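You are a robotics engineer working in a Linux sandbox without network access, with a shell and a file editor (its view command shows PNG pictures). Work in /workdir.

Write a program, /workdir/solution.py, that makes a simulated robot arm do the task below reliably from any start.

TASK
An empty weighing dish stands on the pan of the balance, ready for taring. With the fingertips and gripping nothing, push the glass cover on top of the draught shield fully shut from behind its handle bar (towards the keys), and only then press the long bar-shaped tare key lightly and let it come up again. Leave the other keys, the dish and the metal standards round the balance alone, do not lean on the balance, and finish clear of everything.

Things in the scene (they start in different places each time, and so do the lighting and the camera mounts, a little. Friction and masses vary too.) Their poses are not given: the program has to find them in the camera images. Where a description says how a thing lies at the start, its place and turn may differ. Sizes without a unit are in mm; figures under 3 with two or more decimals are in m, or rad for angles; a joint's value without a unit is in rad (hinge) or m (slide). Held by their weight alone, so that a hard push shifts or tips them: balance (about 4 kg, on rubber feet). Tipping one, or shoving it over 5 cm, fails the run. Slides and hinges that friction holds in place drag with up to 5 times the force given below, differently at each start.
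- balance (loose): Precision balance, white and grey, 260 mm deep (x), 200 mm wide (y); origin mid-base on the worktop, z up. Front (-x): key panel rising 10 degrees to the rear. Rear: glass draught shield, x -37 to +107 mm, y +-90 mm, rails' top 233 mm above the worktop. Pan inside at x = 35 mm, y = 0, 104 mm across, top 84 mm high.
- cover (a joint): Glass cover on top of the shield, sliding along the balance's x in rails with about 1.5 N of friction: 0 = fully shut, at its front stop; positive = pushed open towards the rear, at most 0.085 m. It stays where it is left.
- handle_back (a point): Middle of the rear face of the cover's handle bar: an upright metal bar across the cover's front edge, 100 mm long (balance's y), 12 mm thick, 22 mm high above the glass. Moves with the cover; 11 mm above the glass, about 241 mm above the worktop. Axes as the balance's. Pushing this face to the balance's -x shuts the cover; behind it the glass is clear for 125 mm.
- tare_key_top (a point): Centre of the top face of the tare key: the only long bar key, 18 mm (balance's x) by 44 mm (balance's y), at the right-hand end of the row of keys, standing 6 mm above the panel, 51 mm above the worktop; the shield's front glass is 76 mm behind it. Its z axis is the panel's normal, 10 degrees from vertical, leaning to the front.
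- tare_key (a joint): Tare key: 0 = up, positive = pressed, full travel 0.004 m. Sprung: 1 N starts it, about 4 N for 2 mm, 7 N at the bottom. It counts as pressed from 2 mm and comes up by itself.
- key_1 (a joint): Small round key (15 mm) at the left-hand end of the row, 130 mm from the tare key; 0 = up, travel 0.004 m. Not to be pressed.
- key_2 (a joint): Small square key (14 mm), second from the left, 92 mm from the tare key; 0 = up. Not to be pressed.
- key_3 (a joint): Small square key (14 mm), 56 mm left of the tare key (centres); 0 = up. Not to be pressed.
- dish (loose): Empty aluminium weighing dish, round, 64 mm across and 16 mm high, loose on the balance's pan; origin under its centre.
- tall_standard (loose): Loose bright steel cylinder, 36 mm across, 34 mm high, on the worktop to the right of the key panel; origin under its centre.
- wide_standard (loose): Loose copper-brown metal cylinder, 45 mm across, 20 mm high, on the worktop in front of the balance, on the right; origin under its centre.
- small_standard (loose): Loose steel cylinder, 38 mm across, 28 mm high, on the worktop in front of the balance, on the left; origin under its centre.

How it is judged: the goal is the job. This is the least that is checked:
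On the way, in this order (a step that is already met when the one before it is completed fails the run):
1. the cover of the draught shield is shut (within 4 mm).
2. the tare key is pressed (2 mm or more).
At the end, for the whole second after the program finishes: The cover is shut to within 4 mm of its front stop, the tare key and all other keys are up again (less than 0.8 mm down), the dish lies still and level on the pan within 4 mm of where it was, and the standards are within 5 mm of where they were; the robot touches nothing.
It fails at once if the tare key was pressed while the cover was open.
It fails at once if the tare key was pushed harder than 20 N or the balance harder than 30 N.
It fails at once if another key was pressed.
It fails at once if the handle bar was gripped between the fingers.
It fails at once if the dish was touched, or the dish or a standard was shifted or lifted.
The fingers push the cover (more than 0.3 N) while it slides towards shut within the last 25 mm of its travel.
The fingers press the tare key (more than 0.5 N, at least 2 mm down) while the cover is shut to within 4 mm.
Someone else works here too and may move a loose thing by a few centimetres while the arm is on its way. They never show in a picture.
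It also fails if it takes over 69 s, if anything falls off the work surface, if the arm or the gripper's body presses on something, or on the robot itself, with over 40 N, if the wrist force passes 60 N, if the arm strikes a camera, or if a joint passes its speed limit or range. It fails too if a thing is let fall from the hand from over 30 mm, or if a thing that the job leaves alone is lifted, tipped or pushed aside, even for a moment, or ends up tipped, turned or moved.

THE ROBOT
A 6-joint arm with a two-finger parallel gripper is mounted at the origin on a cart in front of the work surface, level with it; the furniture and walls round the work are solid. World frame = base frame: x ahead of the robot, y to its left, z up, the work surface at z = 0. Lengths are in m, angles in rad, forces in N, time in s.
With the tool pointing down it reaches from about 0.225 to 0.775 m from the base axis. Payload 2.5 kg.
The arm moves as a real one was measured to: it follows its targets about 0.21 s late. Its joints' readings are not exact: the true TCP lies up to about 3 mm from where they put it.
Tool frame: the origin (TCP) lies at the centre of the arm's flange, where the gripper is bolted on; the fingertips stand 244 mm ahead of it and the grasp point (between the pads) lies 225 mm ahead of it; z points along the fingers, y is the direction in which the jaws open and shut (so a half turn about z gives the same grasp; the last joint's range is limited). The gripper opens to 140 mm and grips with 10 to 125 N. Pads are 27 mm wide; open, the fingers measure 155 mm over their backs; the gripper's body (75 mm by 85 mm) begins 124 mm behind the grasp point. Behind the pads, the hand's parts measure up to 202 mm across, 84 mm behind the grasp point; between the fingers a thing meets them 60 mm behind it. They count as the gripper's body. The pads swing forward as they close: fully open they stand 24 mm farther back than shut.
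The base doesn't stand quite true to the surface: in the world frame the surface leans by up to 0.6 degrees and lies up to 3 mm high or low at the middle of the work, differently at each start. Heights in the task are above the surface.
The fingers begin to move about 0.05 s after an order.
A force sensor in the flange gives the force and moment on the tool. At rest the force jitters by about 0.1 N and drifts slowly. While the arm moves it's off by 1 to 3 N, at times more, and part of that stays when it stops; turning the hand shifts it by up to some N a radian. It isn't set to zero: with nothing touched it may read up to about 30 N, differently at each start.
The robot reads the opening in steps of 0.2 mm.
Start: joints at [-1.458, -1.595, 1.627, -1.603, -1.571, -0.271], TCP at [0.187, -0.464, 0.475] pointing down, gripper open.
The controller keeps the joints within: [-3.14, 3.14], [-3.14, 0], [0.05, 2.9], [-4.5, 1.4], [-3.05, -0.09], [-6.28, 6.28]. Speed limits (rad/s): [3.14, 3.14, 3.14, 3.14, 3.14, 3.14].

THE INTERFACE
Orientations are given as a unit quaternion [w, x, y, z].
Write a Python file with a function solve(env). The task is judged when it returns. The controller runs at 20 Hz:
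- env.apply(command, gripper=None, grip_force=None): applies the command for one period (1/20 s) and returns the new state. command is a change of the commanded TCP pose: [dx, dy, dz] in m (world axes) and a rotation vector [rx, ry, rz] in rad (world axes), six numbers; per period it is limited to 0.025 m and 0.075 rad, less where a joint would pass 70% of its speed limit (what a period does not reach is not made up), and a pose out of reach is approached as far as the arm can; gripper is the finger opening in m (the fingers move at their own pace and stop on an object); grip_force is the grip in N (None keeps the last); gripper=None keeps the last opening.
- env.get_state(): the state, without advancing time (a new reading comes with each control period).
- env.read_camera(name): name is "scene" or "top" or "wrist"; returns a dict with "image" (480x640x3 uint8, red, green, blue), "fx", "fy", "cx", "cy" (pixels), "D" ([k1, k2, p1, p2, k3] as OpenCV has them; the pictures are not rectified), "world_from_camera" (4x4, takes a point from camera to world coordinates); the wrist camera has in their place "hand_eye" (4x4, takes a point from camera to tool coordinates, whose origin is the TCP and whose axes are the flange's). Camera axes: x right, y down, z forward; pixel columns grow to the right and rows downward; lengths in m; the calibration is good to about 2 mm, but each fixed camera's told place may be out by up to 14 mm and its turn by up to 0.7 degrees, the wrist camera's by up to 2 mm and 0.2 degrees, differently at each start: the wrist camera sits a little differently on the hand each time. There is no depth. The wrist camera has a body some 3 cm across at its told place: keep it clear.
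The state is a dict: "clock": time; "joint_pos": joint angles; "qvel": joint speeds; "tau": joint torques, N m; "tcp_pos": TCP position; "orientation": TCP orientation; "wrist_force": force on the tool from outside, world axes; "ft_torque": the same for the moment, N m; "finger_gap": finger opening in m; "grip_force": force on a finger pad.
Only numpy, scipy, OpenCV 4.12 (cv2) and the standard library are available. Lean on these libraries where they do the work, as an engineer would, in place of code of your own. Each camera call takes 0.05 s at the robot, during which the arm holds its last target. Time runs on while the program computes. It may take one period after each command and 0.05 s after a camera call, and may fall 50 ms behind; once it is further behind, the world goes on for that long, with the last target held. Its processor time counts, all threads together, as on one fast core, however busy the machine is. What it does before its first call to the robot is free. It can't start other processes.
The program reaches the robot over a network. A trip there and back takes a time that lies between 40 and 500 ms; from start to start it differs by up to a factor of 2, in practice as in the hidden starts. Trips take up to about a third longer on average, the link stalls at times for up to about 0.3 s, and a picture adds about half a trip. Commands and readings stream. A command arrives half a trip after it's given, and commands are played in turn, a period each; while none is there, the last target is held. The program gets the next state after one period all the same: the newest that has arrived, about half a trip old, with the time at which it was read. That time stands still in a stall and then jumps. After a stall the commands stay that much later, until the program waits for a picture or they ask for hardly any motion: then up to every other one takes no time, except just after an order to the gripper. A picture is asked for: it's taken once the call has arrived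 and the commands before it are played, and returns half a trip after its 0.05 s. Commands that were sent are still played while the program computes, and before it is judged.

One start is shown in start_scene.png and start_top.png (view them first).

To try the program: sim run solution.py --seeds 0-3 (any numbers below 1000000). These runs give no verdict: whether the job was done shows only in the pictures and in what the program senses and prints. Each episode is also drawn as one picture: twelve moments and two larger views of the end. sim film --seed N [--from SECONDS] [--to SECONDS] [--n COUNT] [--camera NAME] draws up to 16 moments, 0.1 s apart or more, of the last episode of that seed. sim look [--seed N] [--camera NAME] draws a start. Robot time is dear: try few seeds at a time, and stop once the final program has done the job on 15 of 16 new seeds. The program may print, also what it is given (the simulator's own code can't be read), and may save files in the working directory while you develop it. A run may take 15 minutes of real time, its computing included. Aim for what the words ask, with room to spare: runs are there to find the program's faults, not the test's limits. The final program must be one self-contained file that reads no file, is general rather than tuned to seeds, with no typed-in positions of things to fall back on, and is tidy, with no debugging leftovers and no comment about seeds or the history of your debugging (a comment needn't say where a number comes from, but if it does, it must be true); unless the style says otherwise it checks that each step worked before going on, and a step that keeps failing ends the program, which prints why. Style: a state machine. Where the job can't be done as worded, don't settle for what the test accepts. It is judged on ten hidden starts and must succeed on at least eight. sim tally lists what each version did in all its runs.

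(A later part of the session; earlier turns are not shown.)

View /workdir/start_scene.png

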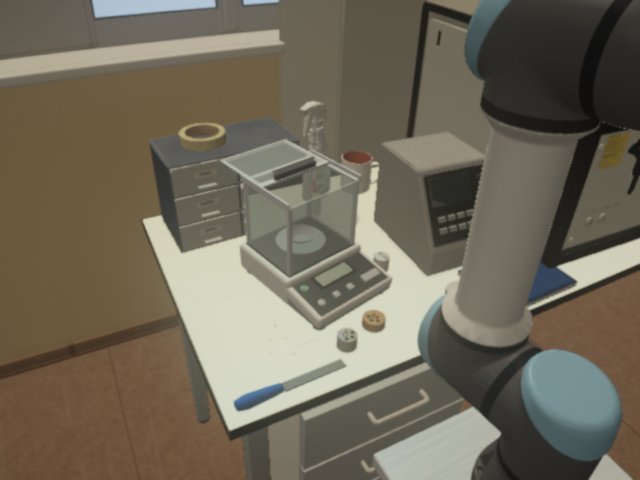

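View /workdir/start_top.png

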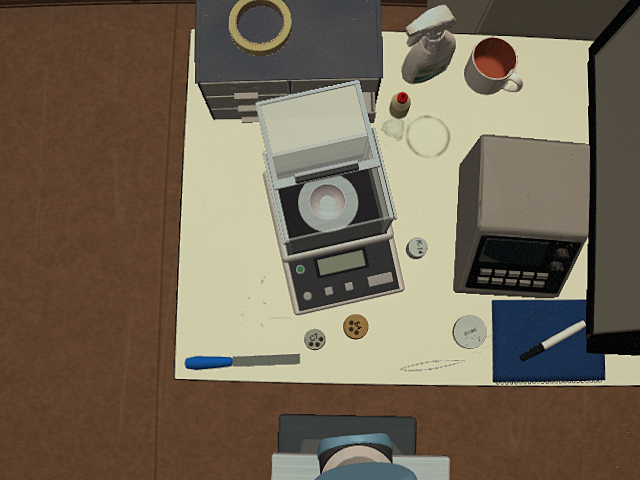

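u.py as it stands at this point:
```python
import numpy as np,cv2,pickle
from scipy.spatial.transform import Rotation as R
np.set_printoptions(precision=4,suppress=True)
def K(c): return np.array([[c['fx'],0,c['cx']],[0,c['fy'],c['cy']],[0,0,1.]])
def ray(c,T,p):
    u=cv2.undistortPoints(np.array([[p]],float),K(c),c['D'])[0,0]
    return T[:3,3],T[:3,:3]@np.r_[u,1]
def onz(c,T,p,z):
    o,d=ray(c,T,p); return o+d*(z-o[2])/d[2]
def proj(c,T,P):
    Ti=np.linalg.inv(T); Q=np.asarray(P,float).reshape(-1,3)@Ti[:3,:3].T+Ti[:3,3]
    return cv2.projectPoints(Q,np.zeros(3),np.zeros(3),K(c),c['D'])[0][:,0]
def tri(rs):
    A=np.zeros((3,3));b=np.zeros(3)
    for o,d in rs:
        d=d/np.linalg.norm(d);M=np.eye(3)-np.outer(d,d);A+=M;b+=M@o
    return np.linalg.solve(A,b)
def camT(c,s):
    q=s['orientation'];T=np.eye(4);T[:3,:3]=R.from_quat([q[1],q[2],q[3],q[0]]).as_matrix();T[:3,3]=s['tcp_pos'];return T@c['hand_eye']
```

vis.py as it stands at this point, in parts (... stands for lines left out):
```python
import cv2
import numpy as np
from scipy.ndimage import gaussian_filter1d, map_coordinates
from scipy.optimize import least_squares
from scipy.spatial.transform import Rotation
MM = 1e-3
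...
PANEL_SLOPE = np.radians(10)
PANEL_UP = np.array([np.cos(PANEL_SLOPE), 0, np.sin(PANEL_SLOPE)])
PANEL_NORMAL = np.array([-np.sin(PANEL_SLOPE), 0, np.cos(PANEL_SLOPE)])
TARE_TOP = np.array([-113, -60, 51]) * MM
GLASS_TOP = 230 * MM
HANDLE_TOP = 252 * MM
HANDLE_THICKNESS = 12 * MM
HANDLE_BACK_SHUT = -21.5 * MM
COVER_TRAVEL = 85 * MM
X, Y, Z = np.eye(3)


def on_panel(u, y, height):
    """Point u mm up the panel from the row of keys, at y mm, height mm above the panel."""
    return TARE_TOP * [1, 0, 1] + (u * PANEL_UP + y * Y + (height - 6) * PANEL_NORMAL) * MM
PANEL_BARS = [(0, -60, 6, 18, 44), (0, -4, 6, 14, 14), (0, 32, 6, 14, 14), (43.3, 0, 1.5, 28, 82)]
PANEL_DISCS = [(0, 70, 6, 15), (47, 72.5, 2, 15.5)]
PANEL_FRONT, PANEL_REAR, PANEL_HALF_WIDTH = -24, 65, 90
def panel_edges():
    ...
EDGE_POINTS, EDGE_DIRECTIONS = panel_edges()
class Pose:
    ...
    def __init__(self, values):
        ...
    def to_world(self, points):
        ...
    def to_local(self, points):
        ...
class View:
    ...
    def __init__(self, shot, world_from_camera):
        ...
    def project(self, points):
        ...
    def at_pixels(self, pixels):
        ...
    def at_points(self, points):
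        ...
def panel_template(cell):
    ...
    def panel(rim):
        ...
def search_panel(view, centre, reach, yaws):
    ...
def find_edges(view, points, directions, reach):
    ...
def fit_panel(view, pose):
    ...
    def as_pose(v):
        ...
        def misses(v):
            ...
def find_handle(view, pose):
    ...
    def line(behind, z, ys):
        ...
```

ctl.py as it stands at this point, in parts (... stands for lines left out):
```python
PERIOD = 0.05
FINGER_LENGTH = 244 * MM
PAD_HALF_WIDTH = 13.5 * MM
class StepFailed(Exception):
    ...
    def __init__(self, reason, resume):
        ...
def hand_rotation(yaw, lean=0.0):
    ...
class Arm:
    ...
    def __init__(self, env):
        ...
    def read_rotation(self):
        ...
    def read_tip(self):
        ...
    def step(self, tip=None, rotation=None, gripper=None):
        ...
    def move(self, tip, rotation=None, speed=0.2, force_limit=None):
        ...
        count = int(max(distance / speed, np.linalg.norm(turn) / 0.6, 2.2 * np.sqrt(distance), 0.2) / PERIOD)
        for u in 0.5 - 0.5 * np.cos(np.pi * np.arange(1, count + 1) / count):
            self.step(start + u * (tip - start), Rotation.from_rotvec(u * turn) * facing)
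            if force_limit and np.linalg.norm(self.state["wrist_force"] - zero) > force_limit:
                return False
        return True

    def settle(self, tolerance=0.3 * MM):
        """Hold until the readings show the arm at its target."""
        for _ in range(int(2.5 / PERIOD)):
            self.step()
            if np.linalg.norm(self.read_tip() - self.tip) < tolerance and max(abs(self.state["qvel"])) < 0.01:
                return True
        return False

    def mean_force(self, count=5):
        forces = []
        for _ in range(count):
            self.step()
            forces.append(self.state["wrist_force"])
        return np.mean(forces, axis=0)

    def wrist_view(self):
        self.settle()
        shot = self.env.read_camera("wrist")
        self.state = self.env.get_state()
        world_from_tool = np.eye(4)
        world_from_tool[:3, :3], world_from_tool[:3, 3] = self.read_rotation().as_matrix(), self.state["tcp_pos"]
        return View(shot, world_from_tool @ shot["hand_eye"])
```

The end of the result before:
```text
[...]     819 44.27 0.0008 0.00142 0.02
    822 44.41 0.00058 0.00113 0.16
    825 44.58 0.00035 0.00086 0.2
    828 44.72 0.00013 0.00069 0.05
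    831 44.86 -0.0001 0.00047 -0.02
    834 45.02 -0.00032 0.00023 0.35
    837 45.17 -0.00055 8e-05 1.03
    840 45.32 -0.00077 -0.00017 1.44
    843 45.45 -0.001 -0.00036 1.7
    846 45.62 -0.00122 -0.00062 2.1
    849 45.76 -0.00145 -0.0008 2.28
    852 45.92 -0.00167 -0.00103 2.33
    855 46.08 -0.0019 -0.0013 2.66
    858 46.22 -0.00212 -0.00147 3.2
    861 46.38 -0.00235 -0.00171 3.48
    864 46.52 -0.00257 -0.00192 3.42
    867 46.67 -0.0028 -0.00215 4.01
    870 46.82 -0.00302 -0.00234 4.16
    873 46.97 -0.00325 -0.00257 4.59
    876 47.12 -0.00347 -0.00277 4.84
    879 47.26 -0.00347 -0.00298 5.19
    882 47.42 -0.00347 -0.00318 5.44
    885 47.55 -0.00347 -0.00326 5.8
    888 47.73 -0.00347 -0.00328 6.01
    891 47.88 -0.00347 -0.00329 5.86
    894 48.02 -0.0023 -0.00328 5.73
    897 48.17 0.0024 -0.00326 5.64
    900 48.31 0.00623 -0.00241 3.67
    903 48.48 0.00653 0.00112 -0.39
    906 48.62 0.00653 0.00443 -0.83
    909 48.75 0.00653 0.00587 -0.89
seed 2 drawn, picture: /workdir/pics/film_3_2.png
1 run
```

```bash
cd /workdir; python3 -c "
from u import *
log,views=pickle.load(open('d/p2.pkl','rb'))
I=[v['grey'].astype(np.uint8) for v,p in views]
z=cv2.resize(I[4][120:280,190:510],None,fx=3,fy=3,interpolation=cv2.INTER_CUBIC)
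cv2.imwrite('m.png',np.vstack([np.hstack(I[:3]),np.hstack(I[4:7]),np.hstack([z,cv2.resize(I[3][120:280,190:510],None,fx=3,fy=3,interpolation=cv2.INTER_CUBIC)])]))
B=R.from_euler('z',-.468).inv();O=np.array([.5534,.1118,-.003])
for c,m,s in log[140:280:3]: print(round(s['clock'],2),B.apply(c-O)*1e3,B.apply(m-O)*1e3,B.apply(s['wrist_force']-log[152][2]['wrist_force']).round(1))
"
```

View /workdir/m.png

View /workdir/pics/film_3_2.png

```text
8.5 [ 72.6207   0.0893 239.5709] [ 72.5892   0.1479 247.7628] [ 0.2 -0.5 -0.7]
8.66 [ 72.6207   0.0893 239.5709] [ 72.6323   0.0967 242.2231] [ 0.1 -0.2 -0.5]
8.81 [ 72.6207   0.0893 239.5709] [ 72.5691   0.0691 240.2227] [ 0.6 -0.7 -0.3]
8.94 [ 72.6207   0.0893 239.5709] [ 72.5867   0.0707 239.7838] [ 0.2 -0.2 -0.4]
9.46 [ 72.6207   0.0893 239.5709] [ 72.6057   0.0881 239.6142] [0. 0. 0.]
9.62 [ 72.5841   0.0892 239.5711] [ 72.609    0.0693 239.5951] [ 0.1 -0.2 -0.5]
9.78 [ 72.0363   0.0885 239.5738] [ 72.5931   0.0787 239.5833] [ 0.3 -0.2 -0.4]
9.93 [ 70.8415   0.0868 239.5799] [ 72.5535   0.0575 239.5792] [ 0.2 -0.4 -0.5]
10.08 [ 69.0225   0.0842 239.5891] [ 72.1447   0.0742 239.5736] [ 0.3 -0.2 -0.3]
10.22 [ 66.6142   0.0809 239.6013] [ 71.3283   0.0552 239.5981] [ 0.4 -0.3 -0.7]
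10.38 [ 63.6628   0.0767 239.6163] [ 69.8147   0.0763 239.5732] [-0.  -0.4 -0.6]
10.53 [ 60.225    0.0719 239.6337] [ 67.7041   0.0572 239.6086] [ 0.  -0.3 -1. ]
10.67 [ 56.3666   0.0665 239.6533] [ 65.2387   0.0694 239.6263] [ 0.4  0.3 -0.8]
10.82 [ 52.1617   0.0606 239.6746] [ 61.9018   0.073  239.6593] [ 0.3 -0.6 -0.8]
10.98 [ 47.6909   0.0543 239.6973] [ 58.814   -0.0012 239.7089] [ 7.9  0.8 -3.7]
11.12 [ 43.04     0.0478 239.7209] [ 55.1049   0.0197 239.7387] [ 7.4  1.1 -3.1]
11.28 [ 38.2981   0.0411 239.7449] [ 50.7779  -0.0075 239.688 ] [ 7.2  1.6 -3.6]
11.43 [ 33.5562   0.0345 239.7689] [ 46.2339   0.0257 239.7243] [ 7.3  1.3 -4.3]
11.58 [ 28.9052   0.028  239.7925] [ 41.2637   0.0374 239.7243] [ 7.8  1.6 -5.6]
11.72 [ 24.4344   0.0217 239.8152] [ 37.0485   0.0429 239.6786] [ 7.9  1.8 -4.7]
11.88 [ 20.2295   0.0158 239.8365] [ 31.8471   0.0657 239.7269] [ 7.8  1.5 -5.3]
12.03 [ 16.3712   0.0104 239.8561] [ 27.5478   0.0856 239.7479] [ 7.8  1.9 -5.6]
12.18 [ 12.9333   0.0056 239.8735] [ 23.0198   0.09   239.7793] [ 7.7  2.5 -5. ]
12.32 [  9.982    0.0014 239.8885] [ 19.2061   0.097  239.8397] [ 7.7  2.1 -5.2]
12.48 [  7.5737  -0.0019 239.9007] [ 15.3319   0.1087 239.7975] [ 7.7  2.1 -5.6]
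12.62 [  5.7547  -0.0045 239.9099] [ 12.3242   0.1141 239.8314] [ 7.3  2.1 -5.3]
12.78 [  4.5598  -0.0062 239.916 ] [  9.635    0.1005 239.8257] [ 7.3  3.  -5.6]
12.92 [  4.0121  -0.0069 239.9187] [  7.5899   0.1366 239.7887] [ 7.1  2.4 -5.6]
13.08 [  3.9754  -0.007  239.9189] [  5.9204   0.1515 239.8246] [ 7.7  2.7 -6.1]
13.22 [  3.9754  -0.007  239.9189] [  5.0792   0.1606 239.8166] [ 7.2  2.6 -5.7]
13.38 [  3.9754  -0.007  239.9189] [  4.7425   0.1567 239.8312] [ 7.4  2.7 -5.7]
13.53 [  3.9754  -0.007  239.9189] [  4.6834   0.1373 239.8488] [ 7.3  2.5 -5.5]
13.68 [  3.9754  -0.007  239.9189] [  4.6533   0.1402 239.8298] [ 7.   2.5 -5.6]
13.82 [  3.9754  -0.007  239.9189] [  4.6314   0.1547 239.8137] [ 7.4  2.3 -5.6]
13.97 [  3.9754  -0.007  239.9189] [  4.6566   0.1688 239.8526] [ 7.3  2.6 -5.4]
14.12 [  3.9754  -0.007  239.9189] [  4.6574   0.1265 239.818 ] [ 7.3  2.3 -5.9]
14.28 [  3.9754  -0.007  239.9189] [  4.6601   0.1368 239.8525] [ 7.4  2.6 -5.7]
14.42 [  3.9754  -0.007  239.9189] [  4.667    0.118  239.8942] [ 7.4  2.8 -5.7]
14.56 [  3.9754  -0.007  239.9189] [  4.6368   0.1208 239.815 ] [ 7.6  2.5 -5.7]
14.73 [  3.9754  -0.007  239.9189] [  4.6462   0.1223 239.8522] [ 7.1  2.5 -5.5]
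14.88 [  3.9754  -0.007  239.9189] [  4.6495   0.1292 239.8339] [ 7.3  2.7 -5.8]
15.03 [  3.9754  -0.007  239.9189] [  4.6175   0.1747 239.8273] [ 7.4  2.6 -5.6]
15.18 [  3.9754  -0.007  239.9189] [  4.636    0.1196 239.7979] [ 7.1  2.8 -5.9]
15.32 [  3.9754  -0.007  239.9189] [  4.6115   0.1557 239.7904] [ 7.3  2.8 -5.4]
15.47 [  3.9754  -0.007  239.9189] [  4.6527   0.1452 239.8126] [ 7.3  2.7 -5.5]
15.62 [  3.9754  -0.007  239.9189] [  4.6546   0.1325 239.8391] [ 7.1  2.8 -5.5]
16.13 [  3.9254  -0.0069 239.9189] [  4.6512   0.1255 239.8339] [ 7.4  2.6 -5.6]
```

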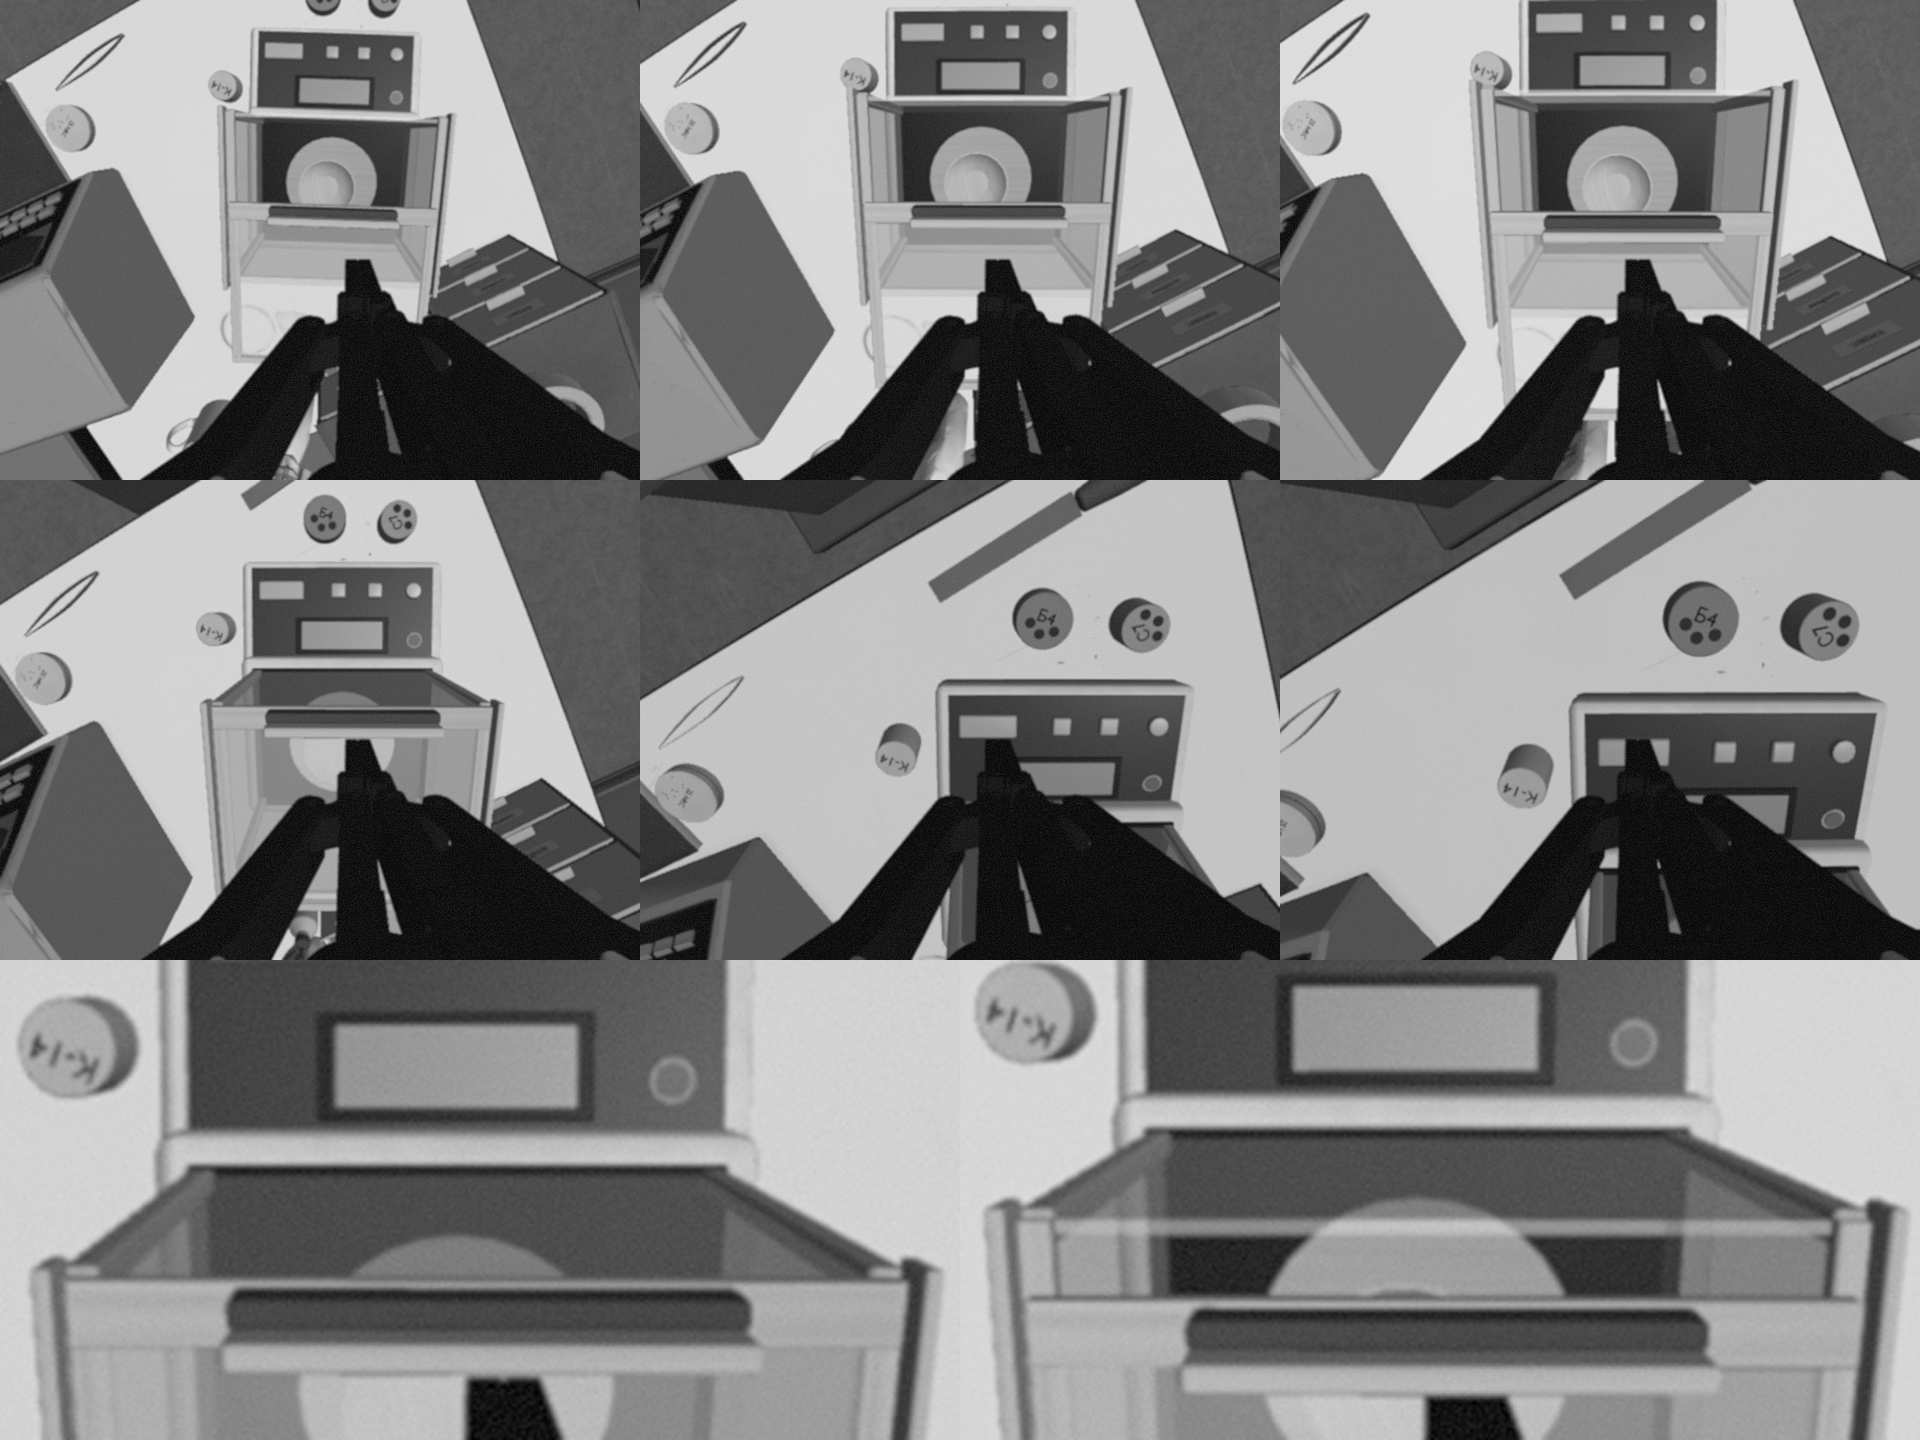

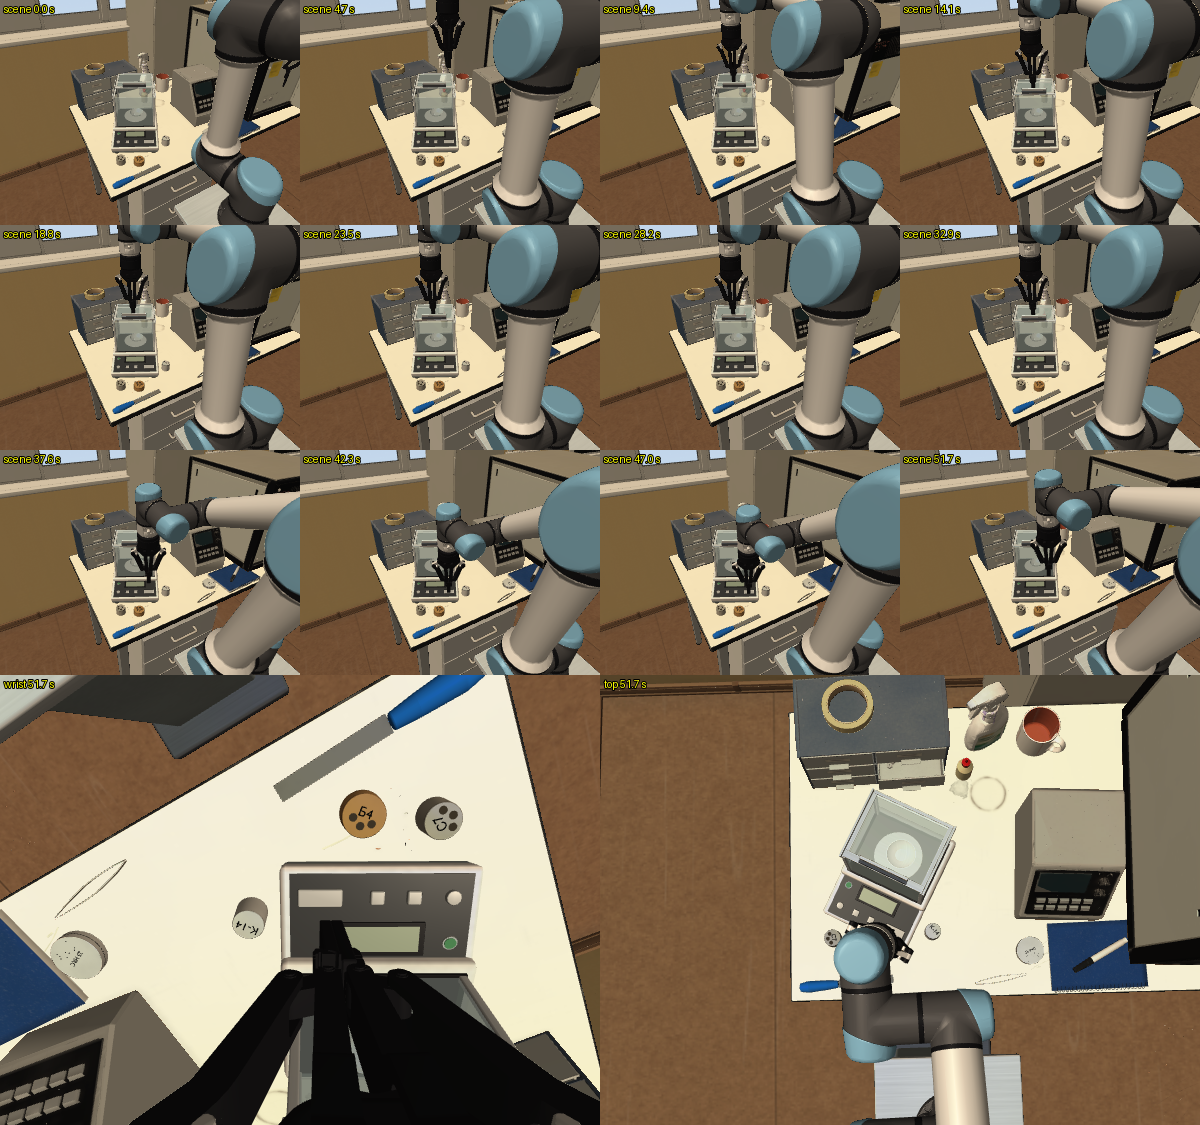

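```bash
cd /workdir; python3 - <<'E'
s=open('vis.py').read()
s=s.replace("HANDLE_BACK_SHUT = -21.5 * MM\n","HANDLE_BACK_SHUT = -23.5 * MM\nWALL_EDGE = np.array([-32, 0, 221.4]) * MM      # inner top edge of the shield's front glass\n")
s+='''

def find_wall_shift(view, pose):
    """How far the top of the front glass lies behind where the pose puts it, or None if it is not seen."""
    shifts = np.arange(-6 * MM, 6 * MM, 0.2 * MM)
    x, y = np.meshgrid(shifts, np.outer([-1, 1], np.linspace(33, 47, 8)).ravel() * MM, indexing="ij")
    points = WALL_EDGE + np.stack([x, y, 0 * x], axis=-1).reshape(-1, 3)
    profile = np.median(view.at_points(pose.to_world(points)).reshape(x.shape), axis=1)
    darkening = -gaussian_filter1d(profile, 2, order=1)
    best = np.argmax(darkening)
    return shifts[best] if darkening[best] > 2 and abs(shifts[best]) < 4.5 * MM else None
'''
open('vis.py','w').write(s)
s=open('ctl.py').read()
s=s.replace('''    def settle(self, tolerance=0.3 * MM):
        """Hold until the readings show the arm at its target."""
        for _ in range(int(2.5 / PERIOD)):
            self.step()
            if np.linalg.norm(self.read_tip() - self.tip) < tolerance and max(abs(self.state["qvel"])) < 0.01:
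                return True
        return False
''','''    def settle(self):
        """Hold until the readings show the arm at rest near its target (a load bends it by up to 1 mm)."""
        recent = []
        for _ in range(int(2.5 / PERIOD)):
            self.step()
            now, tip = self.state["clock"], self.read_tip()
            recent.append((now, tip))
            earlier = [past for clock, past in recent if clock < now - 0.12]
            if (earlier and np.linalg.norm(tip - earlier[-1]) < 0.15 * MM
                    and np.linalg.norm(tip - self.tip) < 1.3 * MM):
                return
        self.tip, self.rotation = self.read_tip(), self.read_rotation()
''')
s=s.replace('''    def mean_force(''','''    def creep(self, direction, speed, lead):
        """One period along `direction`, never more than `lead` ahead of the newest reading.

        This bounds the overrun after a contact, however late the readings are.
        """
        room = lead - (self.tip - self.read_tip()) @ direction
        self.step(self.tip + direction * np.clip(room, 0, speed * PERIOD))

    def mean_force(''')
s=s.replace("        self.settle()\n        shot","        shot")
open('ctl.py','w').write(s)
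E
cat > job.py <<'E'


# ---- The job ----
# Fingertip waypoints and hand yaws that swing close round the base, inside the cabinet on the right.
TRANSIT = [((0.17, -0.28, 0.38), np.radians(85)), ((0.32, -0.02, 0.38), np.radians(35))]
WORK_CENTRE, WORK_REACH = (0.5, 0.0), 0.4
SURVEY_SPOTS = [(55 * MM, 0, 320 * MM), (20 * MM, 0, 320 * MM)]
CLEAR_HEIGHT = HANDLE_TOP + 18 * MM
PUSH_HEIGHT = GLASS_TOP + 10 * MM
RUN_UP = 9 * MM                 # between the pads and the handle bar on the way down
LAST_STRETCH = 14 * MM          # opening at which the cover is measured again
STOP_FORCE = 1.5                # rise over the sliding drag that marks the front stop
SHUT_TOLERANCE = 2.5 * MM
KEY_PRELOAD, KEY_RATE = 1.0, 1500.0
KEY_FORCE = 5.5                 # 3 mm down
MAX_FAILURES = 3
TIME_LIMIT = 62.0               # no retry after this


class TareJob:
    """State machine: each state does one step, checks it and returns the next state."""

    def __init__(self, env):
        self.env = env
        self.arm = Arm(env)
        self.pose = None            # of the balance
        self.view = None            # newest wrist picture
        self.handle_back = None     # x in the balance's frame
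        self.wall_shift = 0.0
        self.no_load = None         # force reading with nothing touched
        self.failures = {}

    def run(self):
        state = self.find_balance
        while state:
            try:
                state = state()
            except StepFailed as failure:
                name = state.__name__
                self.failures[name] = self.failures.get(name, 0) + 1
                print(f"{name}: {failure}")
                self.rise_clear()
                if self.failures[name] >= MAX_FAILURES or self.arm.state["clock"] > TIME_LIMIT:
                    print(f"Giving up in {name}: {failure}")
                    return
                state = failure.resume
        print("Done: cover shut, tare key pressed and released, arm clear.")

    # Helpers

    def go(self, point, lean=0.0, **limits):
        """Move the fingertips to a point in the balance's frame."""
        return self.arm.move(self.pose.to_world(point), hand_rotation(self.pose.yaw, lean), **limits)

    def fingertips(self):
        return self.pose.to_local(self.arm.tip)

    def is_at(self, point, tolerance):
        return np.linalg.norm(self.fingertips() - point) < tolerance

    def look(self):
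        """Measure the balance's pose afresh with the wrist camera: someone may have moved it."""
        self.arm.settle()
        self.view = self.arm.wrist_view()
        _, rough = search_panel(self.view, self.pose.to_world(on_panel(20, 0, 0)), 0.09,
                                self.pose.yaw + np.radians(np.arange(-18, 19, 3)))
        pose, share = max((fit_panel(self.view, guess) for guess in (self.pose, rough)), key=lambda fit: fit[1])
        if share < 0.35 or abs(pose.origin[2]) > 15 * MM:
            raise StepFailed("the key panel is not recognised in the wrist picture", self.survey)
        self.pose = pose

    def look_at_handle(self):
        self.look()
        self.handle_back = find_handle(self.view, self.pose)
        if self.handle_back is None:
            raise StepFailed("the handle bar is not recognised in the wrist picture", self.survey)

    def opening(self):
        return self.handle_back - HANDLE_BACK_SHUT - self.wall_shift

    def behind_handle(self, height):
        return np.array([self.handle_back + PAD_HALF_WIDTH + RUN_UP, 0, height])

    def rise_clear(self):
        """Take the fingertips off whatever they are at and up above the handle bar."""
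        if self.pose is None or self.fingertips()[2] > CLEAR_HEIGHT - 5 * MM:
            return
        if self.fingertips()[2] > GLASS_TOP:
            self.arm.move(self.arm.tip + self.pose.rotation.apply(3 * MM * X), speed=0.02)
        up = -self.arm.rotation.apply(Z)
        self.arm.move(self.arm.tip + up * (CLEAR_HEIGHT + 10 * MM - self.fingertips()[2]) / up[2])

    # States

    def find_balance(self):
        self.arm.step(gripper=0.0)
        shot = self.env.read_camera("top")
        score, pose = search_panel(View(shot, shot["world_from_camera"]), WORK_CENTRE, WORK_REACH,
                                   np.radians(np.arange(-60, 61, 5)))
        if score < 0.55:
            raise StepFailed("the balance is not recognised in the top picture", self.find_balance)
        self.pose = pose
        return self.transit

    def transit(self):
        for point, yaw in TRANSIT:
            self.arm.move(np.array(point), hand_rotation(yaw), speed=0.25)
        return self.survey

    def survey(self):
        self.go(SURVEY_SPOTS[sum(self.failures.values()) % len(SURVEY_SPOTS)])
        if self.arm.state["finger_gap"] > 3 * MM:
            self.arm.step(gripper=0.0)
            raise StepFailed("the fingers are not shut", self.survey)
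        self.look_at_handle()
        return self.hover_behind_handle

    def hover_behind_handle(self):
        for _ in range(3):
            self.go(self.behind_handle(CLEAR_HEIGHT))
            self.look_at_handle()
            if self.is_at(self.behind_handle(CLEAR_HEIGHT), 4 * MM):
                return self.lower_behind_handle
        raise StepFailed("the fingertips do not get above the place behind the handle bar", self.survey)

    def lower_behind_handle(self):
        if not self.go(self.behind_handle(PUSH_HEIGHT), speed=0.03, force_limit=6):
            raise StepFailed("the fingers met something on the way down", self.survey)
        self.look_at_handle()
        if not self.is_at(self.behind_handle(PUSH_HEIGHT), 4 * MM):
            raise StepFailed("the fingertips are not behind the handle bar", self.survey)
        self.no_load = self.arm.mean_force()
        return self.slide_cover

    def slide_cover(self):
        target = min(HANDLE_BACK_SHUT + LAST_STRETCH, self.handle_back - 3 * MM)
        if self.opening() < 8 * MM:
            return self.seat_cover
        if not self.go([target + PAD_HALF_WIDTH, 0, PUSH_HEIGHT], speed=0.02, force_limit=14):
            raise StepFailed("the cover is jammed", self.survey)
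        self.look_at_handle()
        if abs(self.handle_back - target) > 6 * MM:
            raise StepFailed("the cover did not follow the fingers", self.survey)
        shift = find_wall_shift(self.view, self.pose)
        if shift is not None:
            self.wall_shift = shift
        return self.seat_cover

    def seat_cover(self):
        arm, forward = self.arm, -self.pose.rotation.apply(X)
        stop = arm.read_tip() + forward * self.opening()
        arm.move(arm.tip + forward * max(self.opening() - 3.5 * MM, 0), speed=0.008, force_limit=6)
        arm.settle()
        drag = (self.no_load - arm.mean_force()) @ forward
        sag = (arm.tip - arm.read_tip()) @ forward
        forces = [drag] * 3
        for _ in range(int(14 / PERIOD)):
            arm.creep(forward, 1.0 * MM, sag + 0.35 * MM)
            forces.append((self.no_load - arm.state["wrist_force"]) @ forward)
            if np.mean(forces[-3:]) > drag + STOP_FORCE or (arm.read_tip() - stop) @ forward > 3 * MM:
                break
        arm.move(arm.tip - forward * 5 * MM, speed=0.02)
        return self.check_cover

    def check_cover(self):
        self.look_at_handle()
        if self.opening() > SHUT_TOLERANCE:
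            raise StepFailed(f"the cover is still {self.opening() / MM:.1f} mm open", self.survey)
        return self.go_to_key

    def go_to_key(self):
        self.rise_clear()
        self.go(TARE_TOP + PANEL_NORMAL * (CLEAR_HEIGHT + 10 * MM - TARE_TOP[2]) / PANEL_NORMAL[2], PANEL_SLOPE)
        return self.aim_at_key

    def aim_at_key(self):
        for height, speed, tolerance in ((70 * MM, 0.15, 6 * MM), (9 * MM, 0.06, 3 * MM)):
            point = TARE_TOP + height * PANEL_NORMAL
            for _ in range(3):
                if not self.go(point, PANEL_SLOPE, speed=speed, force_limit=12):
                    raise StepFailed("the hand met something on the way to the key", self.survey)
                self.look()
                if self.is_at(point, tolerance):
                    break
            else:
                raise StepFailed("the fingertips do not get above the tare key", self.survey)
        return self.press_key

    def press_key(self):
        arm, down = self.arm, -self.pose.rotation.apply(PANEL_NORMAL)
        key_top = self.pose.to_world(TARE_TOP)
        self.go(TARE_TOP + 8 * MM * PANEL_NORMAL, PANEL_SLOPE)
        free, loads = [-arm.state["wrist_force"] @ down], []
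        force, first_touch = 0.0, None
        for _ in range(int(10 / PERIOD)):
            lead = (KEY_FORCE + 0.8 - max(force, 2.5)) / KEY_RATE
            arm.creep(down, 4 * MM, lead)
            depth = (arm.read_tip() - key_top) @ down
            loads.append(-arm.state["wrist_force"] @ down)
            force = np.mean(loads[-3:]) - np.median(free)
            if force < KEY_PRELOAD:
                first_touch = depth
                if depth < -3 * MM:
                    free.append(loads[-1])
            if force > KEY_FORCE or depth > 8 * MM:
                break
        arm.settle()
        force = -arm.mean_force() @ down - np.median(free)
        travel = (arm.read_tip() - key_top) @ down - (depth if first_touch is None else first_touch)
        if force < KEY_FORCE - 0.7 or travel < 2 * MM:
            raise StepFailed(f"the key gave {travel / MM:.1f} mm under {force:.1f} N", self.survey)
        self.key_depth = min(travel, (force - KEY_PRELOAD) / KEY_RATE)
        print(f"Tare key pressed {self.key_depth / MM:.1f} mm with {force:.1f} N.")
        return self.release_key

    def release_key(self):
        """Ease off and feel that the key follows the fingertips up, then leave it."""
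        arm, up = self.arm, self.pose.rotation.apply(PANEL_NORMAL)
        arm.move(arm.tip + up * (self.key_depth - 0.8 * MM), speed=0.008)
        arm.settle()
        following = arm.mean_force() @ up
        arm.move(arm.tip + up * 4 * MM, speed=0.01)
        arm.settle()
        if following - arm.mean_force() @ up < 0.5 * KEY_PRELOAD:
            raise StepFailed("the tare key did not come up with the fingers", self.survey)
        return self.withdraw

    def withdraw(self):
        point = TARE_TOP + 150 * MM * PANEL_NORMAL
        self.go(point, PANEL_SLOPE, speed=0.15)
        self.arm.settle()
        if not self.is_at(point, 10 * MM):
            raise StepFailed("the arm did not get clear", self.withdraw)
        return None


def solve(env):
    TareJob(env).run()
E
cat > dbg.py <<'E'


import pickle, os
def solve(env):
    np.set_printoptions(precision=1,suppress=True)
    job=TareJob(env); log=[]; views=[]; cur=['']
    arm=job.arm; st=arm.step; tag='%.4f'%abs(arm.state['wrist_force'][0])
    def step(*a,**k):
        st(*a,**k); log.append((cur[0],arm.tip,arm.read_tip(),arm.state))
    arm.step=step
    def wrap(n):
        f=getattr(job,n)
        def g():
            cur[0]=n; return f()
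        g.__name__=n; setattr(job,n,g)
    for n in 'find_balance transit survey hover_behind_handle lower_behind_handle slide_cover seat_cover check_cover go_to_key aim_at_key press_key release_key withdraw'.split():
        if hasattr(job,n): wrap(n)
    lk=job.look
    def look():
        old=job.pose
        try: lk()
        finally: views.append((cur[0],job.view.__dict__,job.pose.values))
        h=find_handle(job.view,job.pose); w=find_wall_shift(job.view,job.pose)
        print('%5.1f %-10s'%(arm.state['clock'],cur[0][:10]),'sh %.2f'%fit_panel(job.view,job.pose)[1],'d',(job.pose.origin-old.origin)*1e3,'h',h and round(h*1e3,1),'w',w and round(w*1e3,1),'tip',job.pose.to_local(arm.read_tip())*1e3, (job.pose.origin*1e3,round(np.degrees(job.pose.yaw))) if cur[0]=='survey' else '')
    job.look=look
    try: job.run()
    finally:
        print('tag',tag); pickle.dump((log,views,job.no_load),open('d/r_%s.pkl'%tag,'wb'))
E
cat > a4.py <<'E'
from u import *
import sys
for tag in sys.argv[2:]:
    log,views,z=pickle.load(open(f'd/r_{tag}.pkl','rb'))
    p=[v for v in views if v[0]=='slide_cover'][-1][2];B=R.from_euler('z',p[3]).inv();O=p[:3]
    L=[l for l in log if l[0]==sys.argv[1]]
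    print(tag)
    for n,c,m,s in L[::4]+[l for l in log if l[0]=='check_cover'][:12:2]: print(n[:4],'%.2f %.2f %.2f'%(s['clock'],B.apply(c-O)[0]*1e3,B.apply(m-O)[0]*1e3),B.apply(s['wrist_force']-z).round(1))
E
cat vis.py ctl.py job.py dbg.py > dev.py; sim run dev.py --seeds 2-4
```

```text
seed 2: ran (38.89 s, 1.32 s of it while the program computed)
  peaks (forces smoothed over 0.04 s; joint_speed as a share of its limit): {'wrist_N': 12.56, 'joint_speed': 0.63}
  printed:
      6.2 survey     sh 0.98 d [-9.6 -4.  -3.8] h 48.5 w -0.2 tip [ 61.7   9.7 323.8] (array([553.6, 112.2,  -3.8]), -27)
      7.9 hover_behi sh 0.99 d [-0.1 -0.3  0.3] h 48.5 w -0.0 tip [ 70.9   0.3 269.7] 
     10.0 lower_behi sh 0.98 d [-0.  -0.2  0.4] h 48.3 w -0.0 tip [ 70.9   0.2 239.6] 
     14.4 slide_cove sh 0.95 d [0.1 0.1 0.2] h -6.7 w -0.0 tip [  4.6   0.1 239.7] 
     22.7 check_cove sh 0.93 d [ 0.3 -0.1  0.2] h -23.2 w -1.2 tip [ -8.2  -0.2 239.6] 
     26.6 aim_at_key sh 0.72 d [-0.8 -0.9  2.7] h None w None tip [-124.3  -60.   117.3] 
     28.8 aim_at_key sh 0.49 d [ 0.5  0.2 -0.2] h None w None tip [-115.3  -59.6   60.1] 
    Tare key pressed 3.6 mm with 6.5 N.
    Done: cover shut, tare key pressed and released, arm clear.
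    tag 0.5355
seed 3: ran (38.08 s, 1.4 s of it while the program computed)
  peaks (forces smoothed over 0.04 s; joint_speed as a share of its limit): {'wrist_N': 9.61, 'joint_speed': 0.63}
  printed:
      6.0 survey     sh 0.97 d [ 2.4 14.2 -6.4] h 28.5 w -2.4 tip [ 51.2 -14.5 326.4] (array([566.3,  37.2,  -6.4]), 6)
      7.9 hover_behi sh 0.97 d [-0.1 -0.2  0.6] h 28.5 w -2.6 tip [ 51.1   0.2 269.4] 
     10.0 lower_behi sh 0.98 d [-0.  -0.   0.2] h 28.5 w -2.4 tip [ 51.   -0.  239.8] 
     13.7 slide_cove sh 0.97 d [0.3 0.2 0.2] h -8.2 w -2.2 tip [  4.   -0.1 239.6] 
     22.2 check_cove sh 0.90 d [0.2 0.1 0. ] h -25.5 w -3.4 tip [ -9.1  -0.3 239.8] 
     26.0 aim_at_key sh 0.60 d [0.  0.3 2.1] h None w None tip [-125.2  -60.4  117.9] 
     28.1 aim_at_key sh 0.47 d [-0.8 -0.   0.6] h None w None tip [-113.9  -59.8   59.2] 
    Tare key pressed 3.5 mm with 6.3 N.
    Done: cover shut, tare key pressed and released, arm clear.
    tag 6.4758
seed 4: ran (38.48 s, 1.3 s of it while the program computed)
  peaks (forces smoothed over 0.04 s; joint_speed as a share of its limit): {'wrist_N': 8.7, 'joint_speed': 0.63}
  printed:
      6.3 survey     sh 0.98 d [10.8 -4.5 -1.8] h 48.8 w 0.4 tip [ 43.5   2.9 321.8] (array([578.7, 204.5,  -1.8]), -10)
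      8.2 hover_behi sh 0.99 d [-0.3 -0.4  0.5] h 48.8 w 0.4 tip [ 71.4   0.5 269.5] 
     10.3 lower_behi sh 0.97 d [-0.  -0.1 -0. ] h 48.8 w 0.4 tip [ 71.2   0.1 240. ] 
     14.9 slide_cove sh 0.97 d [0.  0.5 0. ] h -8.7 w 0.4 tip [  4.6  -0.2 240.2] 
     23.1 check_cove sh 0.97 d [ 0.3 -0.1  0.5] h -22.7 w -0.8 tip [ -5.6  -0.5 239.5] 
     26.9 aim_at_key sh 0.75 d [0.6 0.4 0.8] h None w None tip [-125.6  -60.6  119.1] 
     29.2 aim_at_key sh 0.54 d [-0.3  0.1  0.2] h None w None tip [-114.4  -59.7   59.7] 
    Tare key pressed 3.4 mm with 6.3 N.
    Done: cover shut, tare key pressed and released, arm clear.
    tag 16.1634
seed 2 drawn, picture: /workdir/pics/film_6_2.png
seed 3 drawn, picture: /workdir/pics/film_6_3.png
seed 4 drawn, picture: /workdir/pics/film_6_4.png
3 run
```

```bash
cd /workdir; python3 a4.py seat_cover 0.5355 6.4758 16.1634 | awk 'NR>0' | cut -c1-60 | pr -3 -t -w 170 -l 200
```

View /workdir/pics/film_6_4.png

```text
0.5355							 6.4758							  chec 21.63 -8.78 -9.08 [-0.3	0.  -0.4]
seat 14.62 3.92 4.56 [ 7.9  4.1 -6.4]			 seat 13.89 3.67 4.03 [ 5.1  0.4 -5.3]			  16.1634
seat 14.82 3.21 4.59 [ 8.   3.9 -6.5]			 seat 14.09 2.97 4.00 [ 4.8  0.4 -5.2]			  seat 15.09 4.04 4.66 [ 5.2  3.  -0.2]
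seat 15.02 1.66 4.28 [ 7.8  4.	-6.5]			 seat 14.28 1.43 3.85 [ 5.1  0.3 -5.2]			  seat 15.30 3.18 4.69 [ 5.3  3.6 -0.5]
seat 15.20 -0.51 3.33 [ 7.6  4.1 -6.4]			 seat 14.49 -0.75 3.01 [ 5.2  0.6 -5.2]			  seat 15.50 1.36 4.48 [ 5.2  3.4 -0.1]
seat 15.42 -2.99 1.58 [ 8.1  4.1 -6.1]			 seat 14.68 -3.27 1.49 [ 4.7  0.6 -5.5]			  seat 15.70 -1.03 3.59 [5.1 3.3 0. ]
seat 15.60 -5.43 -0.38 [ 7.4  3.8 -6. ]			 seat 14.86 -5.79 -0.36 [ 5.2 -0.1 -5. ]		  seat 15.90 -3.50 1.80 [5.3 3.	 0.3]
seat 15.81 -7.47 -2.96 [ 7.7  4.3 -6.6]			 seat 14.93 -7.97 -1.27 [ 4.8  0.3 -5.1]		  seat 16.10 -5.50 -0.53 [ 4.9	3.  -0.1]
seat 16.01 -8.83 -5.24 [ 7.8  3.8 -5.8]			 seat 15.29 -9.52 -4.98 [ 5.1  0.2 -4.6]		  seat 16.29 -6.63 -2.71 [ 4.5	2.6 -0.3]
seat 16.21 -9.30 -7.09 [ 8.2  4.2 -6.2]			 seat 15.49 -10.22 -6.28 [ 5.1	0.2 -5.3]		  seat 16.50 -6.77 -4.73 [5.2 3.7 0.4]
seat 16.41 -9.30 -8.24 [ 8.   4.1 -6.5]			 seat 15.68 -10.25 -7.96 [ 5.5	0.4 -4.9]		  seat 16.69 -6.77 -5.79 [5.1 3.5 0.5]
seat 16.60 -9.30 -8.60 [ 7.9  4.2 -6.3]			 seat 15.88 -10.25 -9.28 [ 5.3	0.2 -5. ]		  seat 16.90 -6.77 -6.13 [5.1 3.2 0.2]
seat 16.79 -9.30 -8.65 [ 8.1  4.2 -6.4]			 seat 16.08 -10.25 -9.81 [ 5.2	0.3 -5.2]		  seat 17.08 -6.77 -6.18 [5.1 3.6 0.2]
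seat 17.02 -9.35 -8.66 [ 8.1  4.2 -6.2]			 seat 16.27 -10.25 -9.93 [ 5.2	0.2 -4.9]		  seat 17.29 -6.87 -6.21 [5.1 3.4 0.4]
seat 17.19 -9.55 -8.66 [ 8.   4.1 -6.3]			 seat 16.48 -10.30 -9.95 [ 5.4	0.2 -4.7]		  seat 17.49 -7.07 -6.19 [5.3 3.6 0. ]
seat 17.41 -9.72 -8.79 [ 7.6  4.3 -6.5]			 seat 16.67 -10.50 -9.96 [ 5.2	0.3 -4.6]		  seat 17.69 -7.22 -6.32 [5.3 3.5 0.1]
seat 17.61 -9.87 -8.96 [ 7.9  4.1 -6.4]			 seat 16.88 -10.66 -10.03 [ 5.	 0.1 -5.1]		  seat 17.90 -7.41 -6.50 [ 5.1	3.7 -0. ]
seat 17.81 -10.00 -9.09 [ 7.9  4.2 -6.4]		 seat 17.07 -10.83 -10.17 [ 5.	 0.4 -4.9]		  seat 18.06 -7.57 -6.63 [5.2 3.6 0.5]
seat 18.01 -10.19 -9.25 [ 7.8  4.1 -6.4]		 seat 17.27 -10.97 -10.35 [ 5.3	 0.4 -5.1]		  seat 18.30 -7.75 -6.83 [ 5.1	3.  -0. ]
seat 18.21 -10.36 -9.43 [ 7.9  4.1 -6.2]		 seat 17.46 -11.16 -10.50 [ 5.1	 0.5 -4.8]		  seat 18.48 -7.91 -6.95 [ 5.5	3.4 -0. ]
seat 18.42 -10.50 -9.61 [ 7.8  3.9 -6.2]		 seat 17.67 -11.33 -10.72 [ 5.3	 0.4 -4.9]		  seat 18.70 -8.07 -7.17 [4.9 3.2 0.1]
seat 18.61 -10.69 -9.74 [ 7.7  4.2 -6.3]		 seat 17.89 -11.51 -10.86 [ 5.2	 0.5 -4.8]		  seat 18.89 -8.27 -7.29 [5.1 3.2 0.4]
seat 18.82 -10.84 -9.89 [ 7.9  4.4 -6.2]		 seat 18.07 -11.68 -11.01 [ 5.3	 0.6 -4.6]		  seat 19.08 -8.38 -7.48 [5.4 3.  0.4]
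seat 18.97 -11.02 -10.06 [ 7.7	4.7 -6.3]		 seat 18.27 -11.83 -11.21 [ 5.3	 0.3 -4.6]		  seat 19.30 -8.57 -7.62 [5.3 3.3 0.1]
seat 19.21 -11.09 -10.23 [ 7.4	4.6 -6.2]		 seat 18.49 -11.97 -11.39 [ 5.5 -0.  -4.7]		  seat 19.49 -8.74 -7.79 [5.4 3.3 0.4]
seat 19.41 -11.28 -10.36 [ 7.6	4.3 -6.4]		 seat 18.68 -12.13 -11.52 [ 5.5	 0.3 -4.9]		  seat 19.70 -8.91 -7.98 [5.2 3.1 0.1]
seat 19.62 -11.42 -10.52 [ 7.4	4.2 -6.3]		 seat 18.89 -12.30 -11.68 [ 5.6	 0.4 -5. ]		  seat 19.88 -9.05 -8.12 [5.2 3.4 0.6]
seat 19.79 -11.62 -10.69 [ 7.5	4.5 -6.2]		 seat 19.08 -12.45 -11.82 [ 5.4	 0.3 -4.8]		  seat 20.09 -9.23 -8.31 [4.9 3.4 0.3]
seat 20.02 -11.80 -10.86 [ 7.5	4.4 -6.5]		 seat 19.27 -12.64 -11.99 [ 5.	 0.5 -4.7]		  seat 20.29 -9.38 -8.45 [5.  3.7 0.2]
seat 20.22 -11.95 -11.02 [ 7.4	4.2 -6.4]		 seat 19.49 -12.79 -12.12 [ 5.1	 0.2 -4.7]		  seat 20.50 -9.53 -8.64 [5.3 3.5 0.6]
seat 20.41 -12.13 -11.20 [ 7.8	4.3 -6.7]		 seat 19.68 -12.95 -12.31 [ 5.3	 0.4 -4.6]		  seat 20.69 -9.73 -8.74 [5.4 3.8 0.2]
seat 20.62 -12.29 -11.36 [ 7.7	4.2 -6.7]		 seat 19.88 -13.09 -12.46 [ 5.4	 0.4 -5. ]		  seat 20.89 -9.88 -8.92 [5.2 3.7 0.4]
seat 20.82 -12.46 -11.55 [ 7.5	4.3 -6.6]		 seat 20.07 -13.26 -12.61 [ 5.3	 0.9 -4.8]		  seat 21.08 -10.03 -9.11 [4.7 3.7 0.3]
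seat 21.02 -12.62 -11.69 [ 7.7	4.5 -6.5]		 seat 20.29 -13.41 -12.78 [ 5.	 0.5 -4.9]		  seat 21.30 -10.18 -9.28 [4.7 3.5 0.5]
seat 21.20 -12.74 -11.77 [ 8.6	4.3 -7.2]		 seat 20.49 -13.58 -12.94 [ 5.2	 0.4 -4.8]		  seat 21.50 -10.31 -9.32 [5.9 3.8 0.1]
seat 21.41 -12.79 -11.79 [ 9.8	4.4 -7.6]		 seat 20.67 -13.73 -13.07 [ 5.7	 0.3 -5.3]		  seat 21.70 -10.36 -9.37 [ 6.7	 3.9 -0.3]
seat 21.59 -9.52 -11.81 [10.1  4.6 -7.5]		 seat 20.89 -13.78 -13.13 [ 7.1	 0.4 -5.9]		  seat 21.90 -6.09 -9.42 [ 7.7	4.2 -0.4]
chec 21.77 -7.79 -11.68 [ 8.2  4.2 -6.9]		 seat 21.09 -8.78 -13.14 [ 7.8	0.1 -6.6]		  chec 21.99 -5.36 -9.42 [ 7.4	4.2 -0.5]
chec 21.86 -7.79 -11.28 [ 0.6  0.2 -0.8]		 chec 21.14 -8.78 -13.15 [ 8.1	0.6 -6.3]		  chec 22.10 -5.36 -9.20 [3.4 3.3 1.2]
chec 21.96 -7.79 -9.76 [ 0.8 -0.1 -0.7]			 chec 21.21 -8.78 -13.07 [ 7.	0.5 -6. ]		  chec 22.20 -5.36 -8.27 [-0.2	0.3 -0.3]
chec 22.06 -7.79 -8.70 [ 0.8  0.1 -1.1]			 chec 21.33 -8.78 -11.96 [ 0.2 -0.  -0.6]		  chec 22.30 -5.36 -6.71 [-0.3	0.5 -0.5]
chec 22.17 -7.79 -8.15 [ 0.2  0.1 -0.7]			 chec 21.43 -8.78 -10.43 [ 0.5 -0.4 -0.3]		  chec 22.38 -5.36 -6.03 [ 0.1	0.4 -0.3]
chec 22.25 -7.79 -7.94 [ 0.2  0.3 -0.6]			 chec 21.52 -8.78 -9.54 [ 0.3 -0.3 -0.6]		  chec 22.48 -5.36 -5.66 [-0.6	0.6 -0.2]
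```

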